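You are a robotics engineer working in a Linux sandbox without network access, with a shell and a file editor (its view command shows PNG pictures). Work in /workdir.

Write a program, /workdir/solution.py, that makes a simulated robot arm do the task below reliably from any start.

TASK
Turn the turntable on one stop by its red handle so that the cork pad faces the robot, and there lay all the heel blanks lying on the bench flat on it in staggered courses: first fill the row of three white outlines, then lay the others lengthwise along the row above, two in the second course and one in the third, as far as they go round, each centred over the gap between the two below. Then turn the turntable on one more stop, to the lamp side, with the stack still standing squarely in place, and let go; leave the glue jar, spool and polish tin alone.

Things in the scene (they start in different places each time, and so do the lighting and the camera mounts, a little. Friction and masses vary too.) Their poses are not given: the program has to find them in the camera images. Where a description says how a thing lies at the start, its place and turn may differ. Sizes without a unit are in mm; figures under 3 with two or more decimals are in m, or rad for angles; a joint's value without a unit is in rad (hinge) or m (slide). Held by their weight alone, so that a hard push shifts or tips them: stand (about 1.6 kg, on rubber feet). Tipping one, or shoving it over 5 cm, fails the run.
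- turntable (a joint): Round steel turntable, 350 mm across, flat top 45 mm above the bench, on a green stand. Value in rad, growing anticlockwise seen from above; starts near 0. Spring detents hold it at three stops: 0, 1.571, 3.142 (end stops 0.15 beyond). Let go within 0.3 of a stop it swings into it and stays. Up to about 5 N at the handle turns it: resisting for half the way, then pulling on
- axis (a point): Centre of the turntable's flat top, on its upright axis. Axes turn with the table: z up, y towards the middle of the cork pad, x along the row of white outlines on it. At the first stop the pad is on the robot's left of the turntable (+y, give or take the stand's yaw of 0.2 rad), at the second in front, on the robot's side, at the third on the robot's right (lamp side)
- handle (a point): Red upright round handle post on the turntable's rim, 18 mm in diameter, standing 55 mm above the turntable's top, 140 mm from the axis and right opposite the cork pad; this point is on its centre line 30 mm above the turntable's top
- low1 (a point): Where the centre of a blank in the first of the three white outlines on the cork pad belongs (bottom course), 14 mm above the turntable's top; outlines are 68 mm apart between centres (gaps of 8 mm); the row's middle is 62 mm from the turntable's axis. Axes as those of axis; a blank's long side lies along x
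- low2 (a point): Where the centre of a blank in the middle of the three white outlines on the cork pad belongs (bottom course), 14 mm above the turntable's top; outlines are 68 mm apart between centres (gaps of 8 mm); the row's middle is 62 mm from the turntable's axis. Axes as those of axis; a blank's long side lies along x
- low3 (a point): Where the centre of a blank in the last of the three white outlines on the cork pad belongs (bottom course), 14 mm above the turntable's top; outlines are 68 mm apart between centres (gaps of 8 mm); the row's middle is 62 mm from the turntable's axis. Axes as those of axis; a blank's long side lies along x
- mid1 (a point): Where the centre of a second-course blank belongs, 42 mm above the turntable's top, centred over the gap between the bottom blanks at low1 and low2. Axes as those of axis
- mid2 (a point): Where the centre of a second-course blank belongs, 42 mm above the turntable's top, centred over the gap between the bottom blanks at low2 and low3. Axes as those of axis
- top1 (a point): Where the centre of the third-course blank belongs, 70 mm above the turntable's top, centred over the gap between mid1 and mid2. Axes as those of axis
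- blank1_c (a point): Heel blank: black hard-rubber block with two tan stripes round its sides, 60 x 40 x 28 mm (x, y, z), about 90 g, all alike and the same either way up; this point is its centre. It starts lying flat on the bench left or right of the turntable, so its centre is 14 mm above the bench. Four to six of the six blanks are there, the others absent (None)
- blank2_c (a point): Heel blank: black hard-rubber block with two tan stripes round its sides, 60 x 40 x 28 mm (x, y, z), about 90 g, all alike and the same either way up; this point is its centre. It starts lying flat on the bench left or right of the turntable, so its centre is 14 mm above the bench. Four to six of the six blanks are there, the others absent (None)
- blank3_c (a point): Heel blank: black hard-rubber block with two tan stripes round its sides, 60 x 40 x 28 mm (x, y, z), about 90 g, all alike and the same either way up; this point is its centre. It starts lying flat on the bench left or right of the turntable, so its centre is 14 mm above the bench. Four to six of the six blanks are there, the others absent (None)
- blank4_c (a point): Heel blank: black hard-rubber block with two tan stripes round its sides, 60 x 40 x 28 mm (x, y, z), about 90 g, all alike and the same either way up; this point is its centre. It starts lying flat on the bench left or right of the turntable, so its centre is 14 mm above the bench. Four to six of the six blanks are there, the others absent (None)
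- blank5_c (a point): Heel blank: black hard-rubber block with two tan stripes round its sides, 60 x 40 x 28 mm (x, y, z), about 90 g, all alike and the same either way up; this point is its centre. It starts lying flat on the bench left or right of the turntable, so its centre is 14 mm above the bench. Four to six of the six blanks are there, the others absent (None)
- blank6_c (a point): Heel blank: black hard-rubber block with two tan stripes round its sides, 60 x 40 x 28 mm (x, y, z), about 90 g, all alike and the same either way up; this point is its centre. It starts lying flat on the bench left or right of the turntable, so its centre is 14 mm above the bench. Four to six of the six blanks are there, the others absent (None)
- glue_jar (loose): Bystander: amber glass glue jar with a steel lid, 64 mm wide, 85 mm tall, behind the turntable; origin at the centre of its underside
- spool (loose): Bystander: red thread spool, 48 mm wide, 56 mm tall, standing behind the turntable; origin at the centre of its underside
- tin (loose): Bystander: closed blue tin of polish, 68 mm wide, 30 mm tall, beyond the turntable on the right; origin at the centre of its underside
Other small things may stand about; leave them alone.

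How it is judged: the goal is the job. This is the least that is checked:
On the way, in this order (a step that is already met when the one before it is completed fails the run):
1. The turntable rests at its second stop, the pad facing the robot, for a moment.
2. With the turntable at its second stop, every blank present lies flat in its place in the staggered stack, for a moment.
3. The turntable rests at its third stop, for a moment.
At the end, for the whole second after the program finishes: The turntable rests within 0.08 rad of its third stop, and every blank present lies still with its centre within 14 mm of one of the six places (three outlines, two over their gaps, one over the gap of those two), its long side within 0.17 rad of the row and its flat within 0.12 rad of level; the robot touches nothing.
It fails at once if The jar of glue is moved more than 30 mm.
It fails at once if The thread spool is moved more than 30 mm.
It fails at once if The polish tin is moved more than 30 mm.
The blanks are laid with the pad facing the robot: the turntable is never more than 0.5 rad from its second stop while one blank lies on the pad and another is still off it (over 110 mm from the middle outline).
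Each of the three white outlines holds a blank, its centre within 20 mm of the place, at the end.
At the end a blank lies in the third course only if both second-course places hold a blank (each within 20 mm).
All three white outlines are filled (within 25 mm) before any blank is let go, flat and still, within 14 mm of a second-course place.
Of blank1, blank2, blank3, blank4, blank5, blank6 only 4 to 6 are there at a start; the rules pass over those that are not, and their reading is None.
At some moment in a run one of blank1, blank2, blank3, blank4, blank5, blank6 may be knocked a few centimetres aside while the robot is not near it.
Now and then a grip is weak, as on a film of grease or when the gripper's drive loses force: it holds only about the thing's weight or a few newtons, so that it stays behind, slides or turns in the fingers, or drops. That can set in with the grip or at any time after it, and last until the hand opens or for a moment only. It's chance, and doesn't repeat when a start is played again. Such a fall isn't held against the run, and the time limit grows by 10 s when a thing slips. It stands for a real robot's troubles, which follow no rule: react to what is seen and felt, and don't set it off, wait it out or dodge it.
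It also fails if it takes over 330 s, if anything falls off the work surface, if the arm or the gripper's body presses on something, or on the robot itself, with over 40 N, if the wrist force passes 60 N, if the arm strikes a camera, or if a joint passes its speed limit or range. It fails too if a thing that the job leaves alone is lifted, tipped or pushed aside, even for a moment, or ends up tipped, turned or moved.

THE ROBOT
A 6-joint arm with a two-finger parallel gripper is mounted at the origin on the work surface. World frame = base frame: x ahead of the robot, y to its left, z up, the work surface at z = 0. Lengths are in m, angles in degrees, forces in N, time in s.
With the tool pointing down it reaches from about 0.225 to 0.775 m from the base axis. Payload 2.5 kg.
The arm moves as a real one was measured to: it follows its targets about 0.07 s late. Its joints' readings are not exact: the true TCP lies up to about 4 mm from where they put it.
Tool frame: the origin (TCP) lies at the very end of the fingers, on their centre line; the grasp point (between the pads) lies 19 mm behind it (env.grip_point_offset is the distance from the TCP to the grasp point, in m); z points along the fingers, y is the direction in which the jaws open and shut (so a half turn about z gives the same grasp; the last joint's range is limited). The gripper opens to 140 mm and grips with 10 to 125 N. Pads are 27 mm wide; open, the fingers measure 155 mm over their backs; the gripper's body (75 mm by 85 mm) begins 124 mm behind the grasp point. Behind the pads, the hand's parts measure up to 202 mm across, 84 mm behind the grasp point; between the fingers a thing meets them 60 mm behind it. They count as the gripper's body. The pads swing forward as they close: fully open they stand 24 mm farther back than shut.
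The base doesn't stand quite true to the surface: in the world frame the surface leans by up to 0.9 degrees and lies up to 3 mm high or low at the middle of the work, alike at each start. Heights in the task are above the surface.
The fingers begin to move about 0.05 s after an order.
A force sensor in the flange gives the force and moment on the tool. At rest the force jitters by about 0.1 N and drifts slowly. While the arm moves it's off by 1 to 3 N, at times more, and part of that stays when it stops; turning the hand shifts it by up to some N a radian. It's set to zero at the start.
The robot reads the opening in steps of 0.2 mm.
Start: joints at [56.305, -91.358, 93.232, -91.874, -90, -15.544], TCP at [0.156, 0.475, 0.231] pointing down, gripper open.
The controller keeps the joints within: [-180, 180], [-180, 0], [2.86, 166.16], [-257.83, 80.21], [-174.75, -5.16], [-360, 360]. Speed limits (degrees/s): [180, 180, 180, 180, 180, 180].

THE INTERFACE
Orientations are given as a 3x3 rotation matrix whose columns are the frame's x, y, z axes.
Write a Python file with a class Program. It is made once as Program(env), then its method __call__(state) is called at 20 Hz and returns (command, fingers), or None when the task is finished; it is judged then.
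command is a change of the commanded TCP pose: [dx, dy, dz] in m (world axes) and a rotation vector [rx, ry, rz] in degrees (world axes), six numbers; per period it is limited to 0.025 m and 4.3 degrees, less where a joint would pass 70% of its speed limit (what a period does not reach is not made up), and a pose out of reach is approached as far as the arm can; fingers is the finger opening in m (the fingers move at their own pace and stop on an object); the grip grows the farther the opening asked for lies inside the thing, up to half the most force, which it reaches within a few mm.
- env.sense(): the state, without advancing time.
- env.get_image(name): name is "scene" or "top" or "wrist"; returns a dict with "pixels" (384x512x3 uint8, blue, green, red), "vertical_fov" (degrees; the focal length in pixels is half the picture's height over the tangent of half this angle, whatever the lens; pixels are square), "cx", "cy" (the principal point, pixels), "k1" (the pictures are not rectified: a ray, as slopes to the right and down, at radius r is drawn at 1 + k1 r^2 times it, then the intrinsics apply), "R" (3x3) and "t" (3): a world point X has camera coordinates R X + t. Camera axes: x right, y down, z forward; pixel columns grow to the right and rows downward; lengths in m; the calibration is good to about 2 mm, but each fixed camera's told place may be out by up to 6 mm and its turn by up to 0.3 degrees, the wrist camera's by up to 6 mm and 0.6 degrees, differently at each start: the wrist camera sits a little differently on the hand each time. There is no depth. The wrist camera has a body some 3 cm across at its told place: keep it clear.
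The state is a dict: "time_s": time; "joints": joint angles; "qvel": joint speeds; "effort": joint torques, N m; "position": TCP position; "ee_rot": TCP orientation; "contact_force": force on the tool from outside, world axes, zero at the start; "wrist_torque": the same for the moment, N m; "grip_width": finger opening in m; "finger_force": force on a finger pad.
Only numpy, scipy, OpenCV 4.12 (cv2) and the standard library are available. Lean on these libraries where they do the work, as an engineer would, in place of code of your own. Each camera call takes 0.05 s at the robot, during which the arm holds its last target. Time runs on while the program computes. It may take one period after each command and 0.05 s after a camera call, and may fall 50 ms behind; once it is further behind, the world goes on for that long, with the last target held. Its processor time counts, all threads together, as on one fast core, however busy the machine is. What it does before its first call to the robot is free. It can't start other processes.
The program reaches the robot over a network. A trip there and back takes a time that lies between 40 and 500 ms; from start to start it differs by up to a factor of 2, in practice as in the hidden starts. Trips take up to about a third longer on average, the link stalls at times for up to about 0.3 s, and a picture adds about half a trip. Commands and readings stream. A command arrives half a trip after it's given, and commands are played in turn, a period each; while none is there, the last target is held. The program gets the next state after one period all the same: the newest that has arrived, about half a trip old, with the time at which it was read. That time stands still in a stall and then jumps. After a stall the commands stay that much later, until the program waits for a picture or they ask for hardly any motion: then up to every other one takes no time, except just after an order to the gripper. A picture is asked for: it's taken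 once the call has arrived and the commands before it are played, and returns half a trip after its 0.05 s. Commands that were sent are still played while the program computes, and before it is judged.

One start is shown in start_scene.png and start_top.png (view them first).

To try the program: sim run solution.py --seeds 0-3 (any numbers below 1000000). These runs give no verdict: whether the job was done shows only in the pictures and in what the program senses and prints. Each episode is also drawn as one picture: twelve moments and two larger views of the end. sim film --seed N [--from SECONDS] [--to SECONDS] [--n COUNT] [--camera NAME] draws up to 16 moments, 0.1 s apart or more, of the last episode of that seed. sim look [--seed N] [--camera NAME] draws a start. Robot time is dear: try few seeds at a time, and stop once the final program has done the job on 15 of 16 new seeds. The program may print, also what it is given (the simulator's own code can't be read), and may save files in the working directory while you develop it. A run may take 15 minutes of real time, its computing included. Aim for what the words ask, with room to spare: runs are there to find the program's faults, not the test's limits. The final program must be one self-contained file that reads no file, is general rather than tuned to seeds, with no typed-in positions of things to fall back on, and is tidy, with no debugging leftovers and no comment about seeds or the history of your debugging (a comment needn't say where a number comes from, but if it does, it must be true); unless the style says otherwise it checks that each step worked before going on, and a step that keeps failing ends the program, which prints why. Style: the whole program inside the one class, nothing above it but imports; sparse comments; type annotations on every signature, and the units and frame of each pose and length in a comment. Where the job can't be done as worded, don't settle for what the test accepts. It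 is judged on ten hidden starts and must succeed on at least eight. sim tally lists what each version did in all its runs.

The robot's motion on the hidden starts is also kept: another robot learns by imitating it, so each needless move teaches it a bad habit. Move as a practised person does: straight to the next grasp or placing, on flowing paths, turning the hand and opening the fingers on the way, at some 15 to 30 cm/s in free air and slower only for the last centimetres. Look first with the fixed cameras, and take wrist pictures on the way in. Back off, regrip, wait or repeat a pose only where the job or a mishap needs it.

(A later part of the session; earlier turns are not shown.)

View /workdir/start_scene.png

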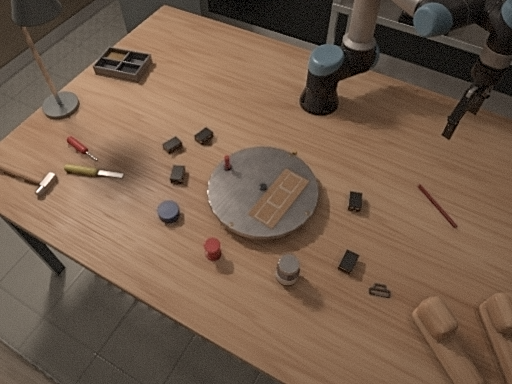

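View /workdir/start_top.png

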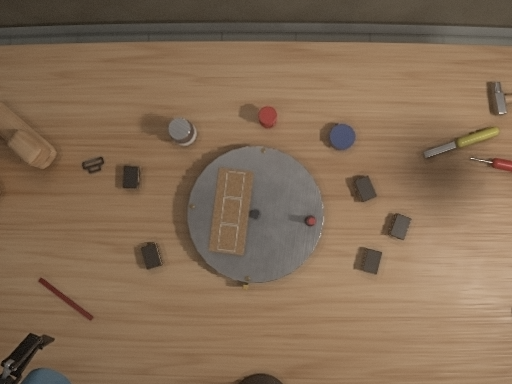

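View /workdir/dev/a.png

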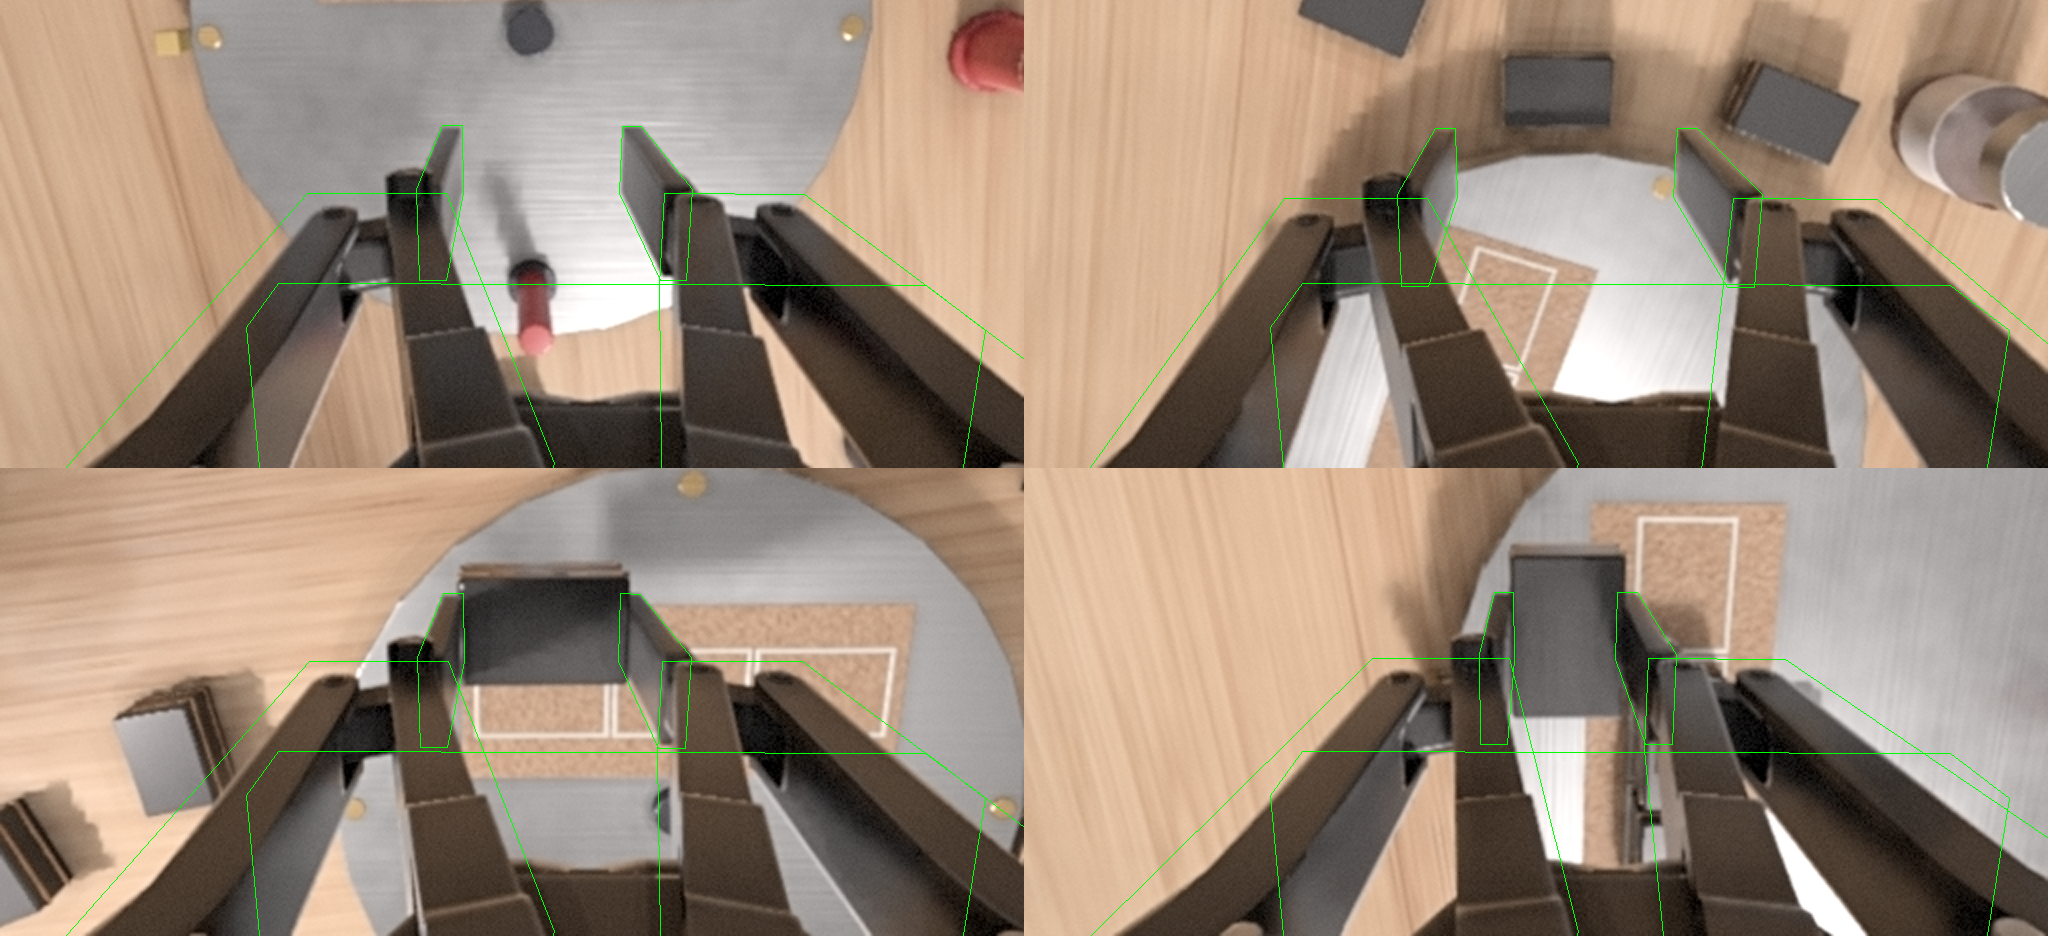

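```bash
cd /workdir; python3 - <<'E'
s=open('dev/rec.py').read()
s=s.replace("s.cur['ev']=getattr(s.curv,'marks',None); s.cur=None","""s.cur['ev']=np.uint8(255*s.curv.marks) if hasattr(s.curv,'marks') else None; s.cur=None
            if len(s.shots)>1:
                if s.f is None: s.n='/workdir/dev/run_%d.pkl'%(abs(s.shots[1]['shot']['t'][0])*1e6%1e5); print(s.n); s.f=open(s.n,'wb')
                for x in s.shots[s.done:]: pickle.dump(x,s.f)
                s.done=len(s.shots); s.f.flush()""")
s=s.replace("s.cur=None\n    def look","s.cur=None; s.f=None; s.done=0\n    def look")
s=s[:s.index("        if r is None:\n            n=")]+"""        if st['time_s']>s.CAP: r=None; print('capped')
        if r is None: pickle.dump(s.log,open(s.n+'.log','wb'))
        return r
"""
s=s.replace("VERB=False","VERB=False; CAP=170")
open('dev/rec.py','w').write(s)
s=open('dev/show.py').read()
s=s.replace("shots,log=pickle.load(open(sys.argv[1],'rb'))","shots=load(sys.argv[1])").replace("np.uint8(s['ev']*255)","s['ev']").replace("for i in idx:","for i in [i for i in idx if i<len(shots)]:")
open('dev/show.py','w').write(s)
s=open('dev/off0.py').read()
s=s.replace("def restore","""def load(n):
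    f=open(n if '/' in n else 'dev/run_%s.pkl'%n,'rb'); o=[]
    try:
        while 1: o.append(pickle.load(f))
    except EOFError: return o
def restore""")
open('dev/off0.py','w').write(s)
E
echo "    CAP=76" >> dev/recv.py; rm dev/a.png; mv dev/run_7047.pkl dev/old7.pkl; sim run dev/recv.py --seeds 7; python3 dev/show.py 7047 "range(2,36)" | cut -c1-260;  python3 dev/show.py 7047 "[6,9,12,15,17,18,19,20,22,23,24,25]" 1 e >/dev/null
```

View /workdir/dev/a.png

```text
seed 7: ran (77.35 s, 1.33 s of it while the program computed)
  peaks (forces smoothed over 0.04 s; joint_speed as a share of its limit): {'wrist_N': 9.42, 'joint_speed': 0.5}
  printed:
    /workdir/dev/run_7047.pkl
    cal [ 0.4  1.8 -0.9] top [-1.7 -4.   2.1] n 5
    9.0 pick [500.9 220.9   6. ] ax 0 margin 11.0 slot 2 corr [1.7 4.2] sure True F 14.2
    The blank has slid 6 mm in the fingers.
    12.5 held [-1.2  2.2  5.7] dz -5.7 score 1.00 table [ 2.2  1.9 -1.8]
    15.7 pick [389.6 249.8   6. ] ax 1 margin 11.0 slot 1 corr [0.2 3.2] sure True F 13.1
    19.2 held [ 0.4 -0.4 -0. ] dz -1.6 score 0.98 table [ 0.1  3.8 -0.7]
    23.0 pick [632.2 232.9   6. ] ax 1 margin 11.0 slot 0 corr [ 3.3 -0.6] sure True F 14.6
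    26.5 held [ 1.   0.3 -0. ] dz -2.6 score 0.99 table [-7.   0.9  2.8]
    30.0 pick [ 491.7 -240.6    6. ] ax 1 margin 11.0 slot 3 corr [-1.8  0.9] sure True F 14.3
    The blank has slid 7 mm in the fingers.
    33.4 held [-1.6  0.6  7.3] dz -7.3 score 0.95 table [ 4.3 -1.8 11. ]
    38.2 #17 pick [[486, 96, 59]] -> [([462, 89, 59], True)] [0, 1]
    The stack needs mending first.
    37.0 pick [ 546.8 -355.3    6. ] ax 1 margin 11.0 slot 4 corr [-1.8 -1.2] sure True F 0.0
    41.2 pick [466.5  87.2  51. ] ax 1 margin 11.0 slot 2 corr [ 4.3 -2.3] sure True F 20.1
    44.0 held [ 2.1  0.7 -0. ] dz -3.3 score 0.99 table [-3.2  1.   3.5]
    49.8 #22 pick [[480, 30, 59]] -> [([478, 60, 59], True)] [0, 2]
    The stack needs mending first.
    48.6 pick [ 546.9 -356.2    6. ] ax 1 margin 11.0 slot 4 corr [-7.7 -2.2] sure True F 0.0
    52.4 #23 approach [[480, 60, 59], [474, -3, 87]] -> [([482, 68, 59], False), ([477, 15, 87], True)] [0, 2]
    53.5 #24 pick [[547, -356, 14]] -> [([562, -353, 14], True)] [0, 2]
    52.4 pick [476.8  14.5  79. ] ax 1 margin 11.0 slot None corr [ 2.9 17.9] sure True F 14.1
    Putting the blank on the bench to take it afresh.
    56.3 search 4 5
    57.6 #26 search [[478, 71, 59], [562, -353, 14]] -> [([475, 34, 59], False), ([550, -352, 14], True), ([398, -198, 14], True)] [0, 1, 2]
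    58.2 pick [ 397.8 -198.     6. ] ax 1 margin 11.0 slot 3 corr [-0.1 -0. ] sure True F 11.5
    61.0 #29 inspect [[487, 98, 59]] -> [([482, 93, 59], True)] [0, 1]
    61.0 held [ 0.3 -0.4  0. ] dz -1.8 score 0.98 table [ 3.2 -1.6  4.3]
    Putting the blank on the bench to take it afresh.
    63.4 search 4 5
    64.7 #31 search [] -> [([400, -180, 14], True)] [0, 1]
    68.3 pick [ 400.2 -179.7    6. ] ax 1 margin 11.0 slot 3 corr [0.1 0. ] sure True F 13.2
    70.8 held [ 0.4 -0.2  0. ] dz -1.7 score 0.99 table [ 2.8 -1.3  2.7]
    74.5 pick [ 547.5 -356.5    6. ] ax 1 margin 11.0 slot 4 corr [-2.6 -4.6] sure True F 13.1
    capped
seed 7 drawn, picture: /workdir/pics/film_19_7.png
1 run
2 wrist view_table 
3 wrist turn_to_robot 
4 wrist approach [r z14 s0.98 v0.9 d4.6 g2125 i321] [r z14 s0.99 v0.9 d5.0 g2164 i442] [r z14 s0.97 v0.9 d2.4 g2148 i87]
5 top pick [r z14 s0.96 v0.8 d7.0 g2026 i224] [r z14 s0.97 v1.0 d6.5 g2320 i337] [r z14 s0.98 v1.0 d4.6 g2288 i191]
6 wrist inspect [i z132 s1.00 v0.8 d6.2 g1971 i50] [r z14 s0.99 v0.9 d3.2 g2104 i84] [r z14 s0.98 v0.2 d4.4 g564 i159]
7 wrist approach [r z14 s0.96 v0.9 d3.2 g2072 i235]
8 top pick [r z59 s0.84 v1.0 d1.8 g2669 i42] [r z14 s0.96 v1.0 d0.5 g2586 i1] [r z14 s0.97 v1.0 d7.0 g2320 i366] [r z14 s0.98 v1.0 d5.4 g2276 i249]
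9 wrist inspect [i z136 s0.98 v0.8 d1.6 g1924 i7] [i z137 s0.98 v0.8 d0.6 g1922 i5] [r z59 s0.99 v0.9 d4.1 g2294 i232] [r z14 s0.98 v0.2 d4.6 g498 i119]
10 wrist approach [r z59 s0.97 v0.9 d4.3 g2444 i194] [r z59 s0.98 v0.5 d7.0 g1395 i145] [r z14 s0.99 v0.9 d3.4 g2179 i159]
11 top pick [r z14 s0.97 v1.0 d7.4 g2331 i410] [r z14 s0.97 v1.0 d6.8 g2276 i354]
12 wrist inspect [i z135 s0.99 v0.8 d2.6 g1872 i17] [i z137 s0.99 v0.8 d1.0 g1868 i13] [r z59 s0.99 v0.8 d6.4 g2404 i131] [r z59 s0.95 v0.9 d4.1 g2656 i325]
13 wrist approach [r z59 s0.99 v0.9 d3.8 g2237 i65] [r z14 s0.98 v0.9 d7.8 g2243 i690] [r z14 s0.94 v0.9 d2.0 g1929 i85] [e z59 s0.69 v0.4 d2.0 g386 i116] [e z86 s0.71 v0.4 d4.6 g295 i335] [e z65 s0.62 v0.4 d3.0 g389 i249] [e z92 s0.60 v0.4 d5.1 g273 i277] [e 
14 top pick [r z59 s0.87 v1.0 d2.1 g2673 i55] [r z59 s0.82 v1.0 d1.5 g2693 i28] [r z59 s0.79 v1.0 d2.6 g2689 i79]
15 wrist inspect [i z130 s0.95 v0.8 d7.4 g1403 i40] [r z59 s0.99 v0.9 d5.8 g2484 i102] [r z59 s0.93 v0.9 d3.0 g2635 i219] [r z59 s0.99 v0.9 d2.5 g2153 i94]
16 wrist approach [r z14 s0.95 v0.9 d2.2 g1961 i90]
17 top pick [r z87 s0.98 v1.0 d4.9 g365 i90] [r z59 s0.88 v1.0 d25.0 g2443 i2152] [r z59 s0.93 v0.6 d8.2 g1286 i116] [r z59 s0.90 v0.6 d7.1 g1570 i193]
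18 wrist approach [r z87 s0.98 v0.5 d2.6 g637 i77] [r z59 s0.97 v0.9 d2.5 g2190 i125] [r z59 s0.99 v0.5 d1.9 g1146 i100]
19 top pick [r z87 s0.98 v1.0 d22.7 g414 i195] [r z59 s0.93 v0.6 d5.3 g1386 i147] [r z14 s0.98 v1.0 d7.9 g2315 i440]
20 wrist inspect [i z135 s0.99 v0.8 d3.6 g1931 i85] [i z138 s0.99 v0.8 d2.2 g1921 i76] [r z87 s0.98 v0.9 d3.3 g512 i225] [r z59 s0.99 v0.5 d2.7 g1291 i156] [r z59 s0.99 v0.3 d3.1 g680 i58]
21 wrist approach [r z14 s0.95 v0.9 d8.0 g1893 i499]
22 top pick [r z87 s0.97 v1.0 d1.2 g377 i10] [r z59 s0.97 v1.0 d30.3 g1530 i285] [r z59 s0.91 v0.6 d7.1 g1550 i196] [r z59 s0.95 v0.7 d6.5 g1560 i246]
23 wrist approach [r z87 s0.94 v0.9 d18.0 g1070 i123] [r z59 s0.85 v0.8 d8.3 g615 i81] [r z59 s0.97 v0.6 d1.1 g1473 i13] [r z59 s0.98 v0.4 d5.4 g1008 i337]
24 top pick [r z14 s0.98 v1.0 d15.8 g2315 i1046]
25 wrist search 
26 top search [r z59 s0.84 v1.0 d37.1 g2659 i1111] [r z59 s0.89 v1.0 d2.1 g4666 i161] [r z59 s0.88 v1.0 d5.0 g2614 i276] [r z14 s0.97 v1.0 d12.3 g2311 i845] [e z14 s0.97 v0.9 d0.6 g2066 i1191]
27 wrist approach [r z59 s0.99 v0.4 d3.6 g1197 i91] [r z14 s0.96 v0.9 d0.1 g2027 i1]
28 top pick [r z59 s0.84 v1.0 d0.3 g2656 i1] [r z59 s0.80 v1.0 d2.4 g2669 i70] [r z59 s0.89 v1.0 d4.8 g2595 i273] [r z14 s0.97 v1.0 d0.4 g2313 i1]
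29 wrist inspect [i z136 s0.98 v0.8 d1.9 g1931 i6] [i z137 s0.98 v0.8 d0.5 g1928 i3] [r z59 s0.92 v0.9 d0.9 g2601 i62] [r z59 s0.98 v0.9 d2.8 g2163 i154] [r z59 s0.99 v0.8 d7.3 g2484 i451]
30 wrist search 
31 top search [r z59 s0.90 v1.0 d3.3 g2620 i62] [r z59 s0.89 v1.0 d2.4 g4640 i174] [r z59 s0.89 v1.0 d6.8 g2600 i162] [r z14 s0.97 v1.0 d0.3 g2306 i0] [e z14 s0.96 v0.9 d2.2 g2058 i1259]
32 wrist approach [r z59 s0.96 v0.9 d2.3 g2165 i42] [r z59 s0.89 v0.2 d3.0 g595 i44] [r z59 s0.98 v0.9 d0.7 g2209 i32]
33 wrist approach [r z59 s0.99 v0.8 d4.1 g2341 i150] [r z14 s0.97 v0.9 d0.1 g2042 i1]
34 top pick [r z59 s0.89 v1.0 d3.1 g2623 i54] [r z59 s0.82 v1.0 d2.3 g2665 i67] [r z59 s0.90 v1.0 d6.2 g2594 i142] [r z14 s0.97 v1.0 d0.5 g2314 i2]
35 wrist inspect [i z136 s0.99 v0.8 d1.7 g1958 i5] [i z137 s0.98 v0.8 d0.4 g1956 i4] [r z59 s0.95 v0.9 d1.6 g2568 i88] [r z59 s0.98 v0.8 d2.7 g2142 i144] [r z59 s0.99 v0.8 d1.0 g2563 i44]
```

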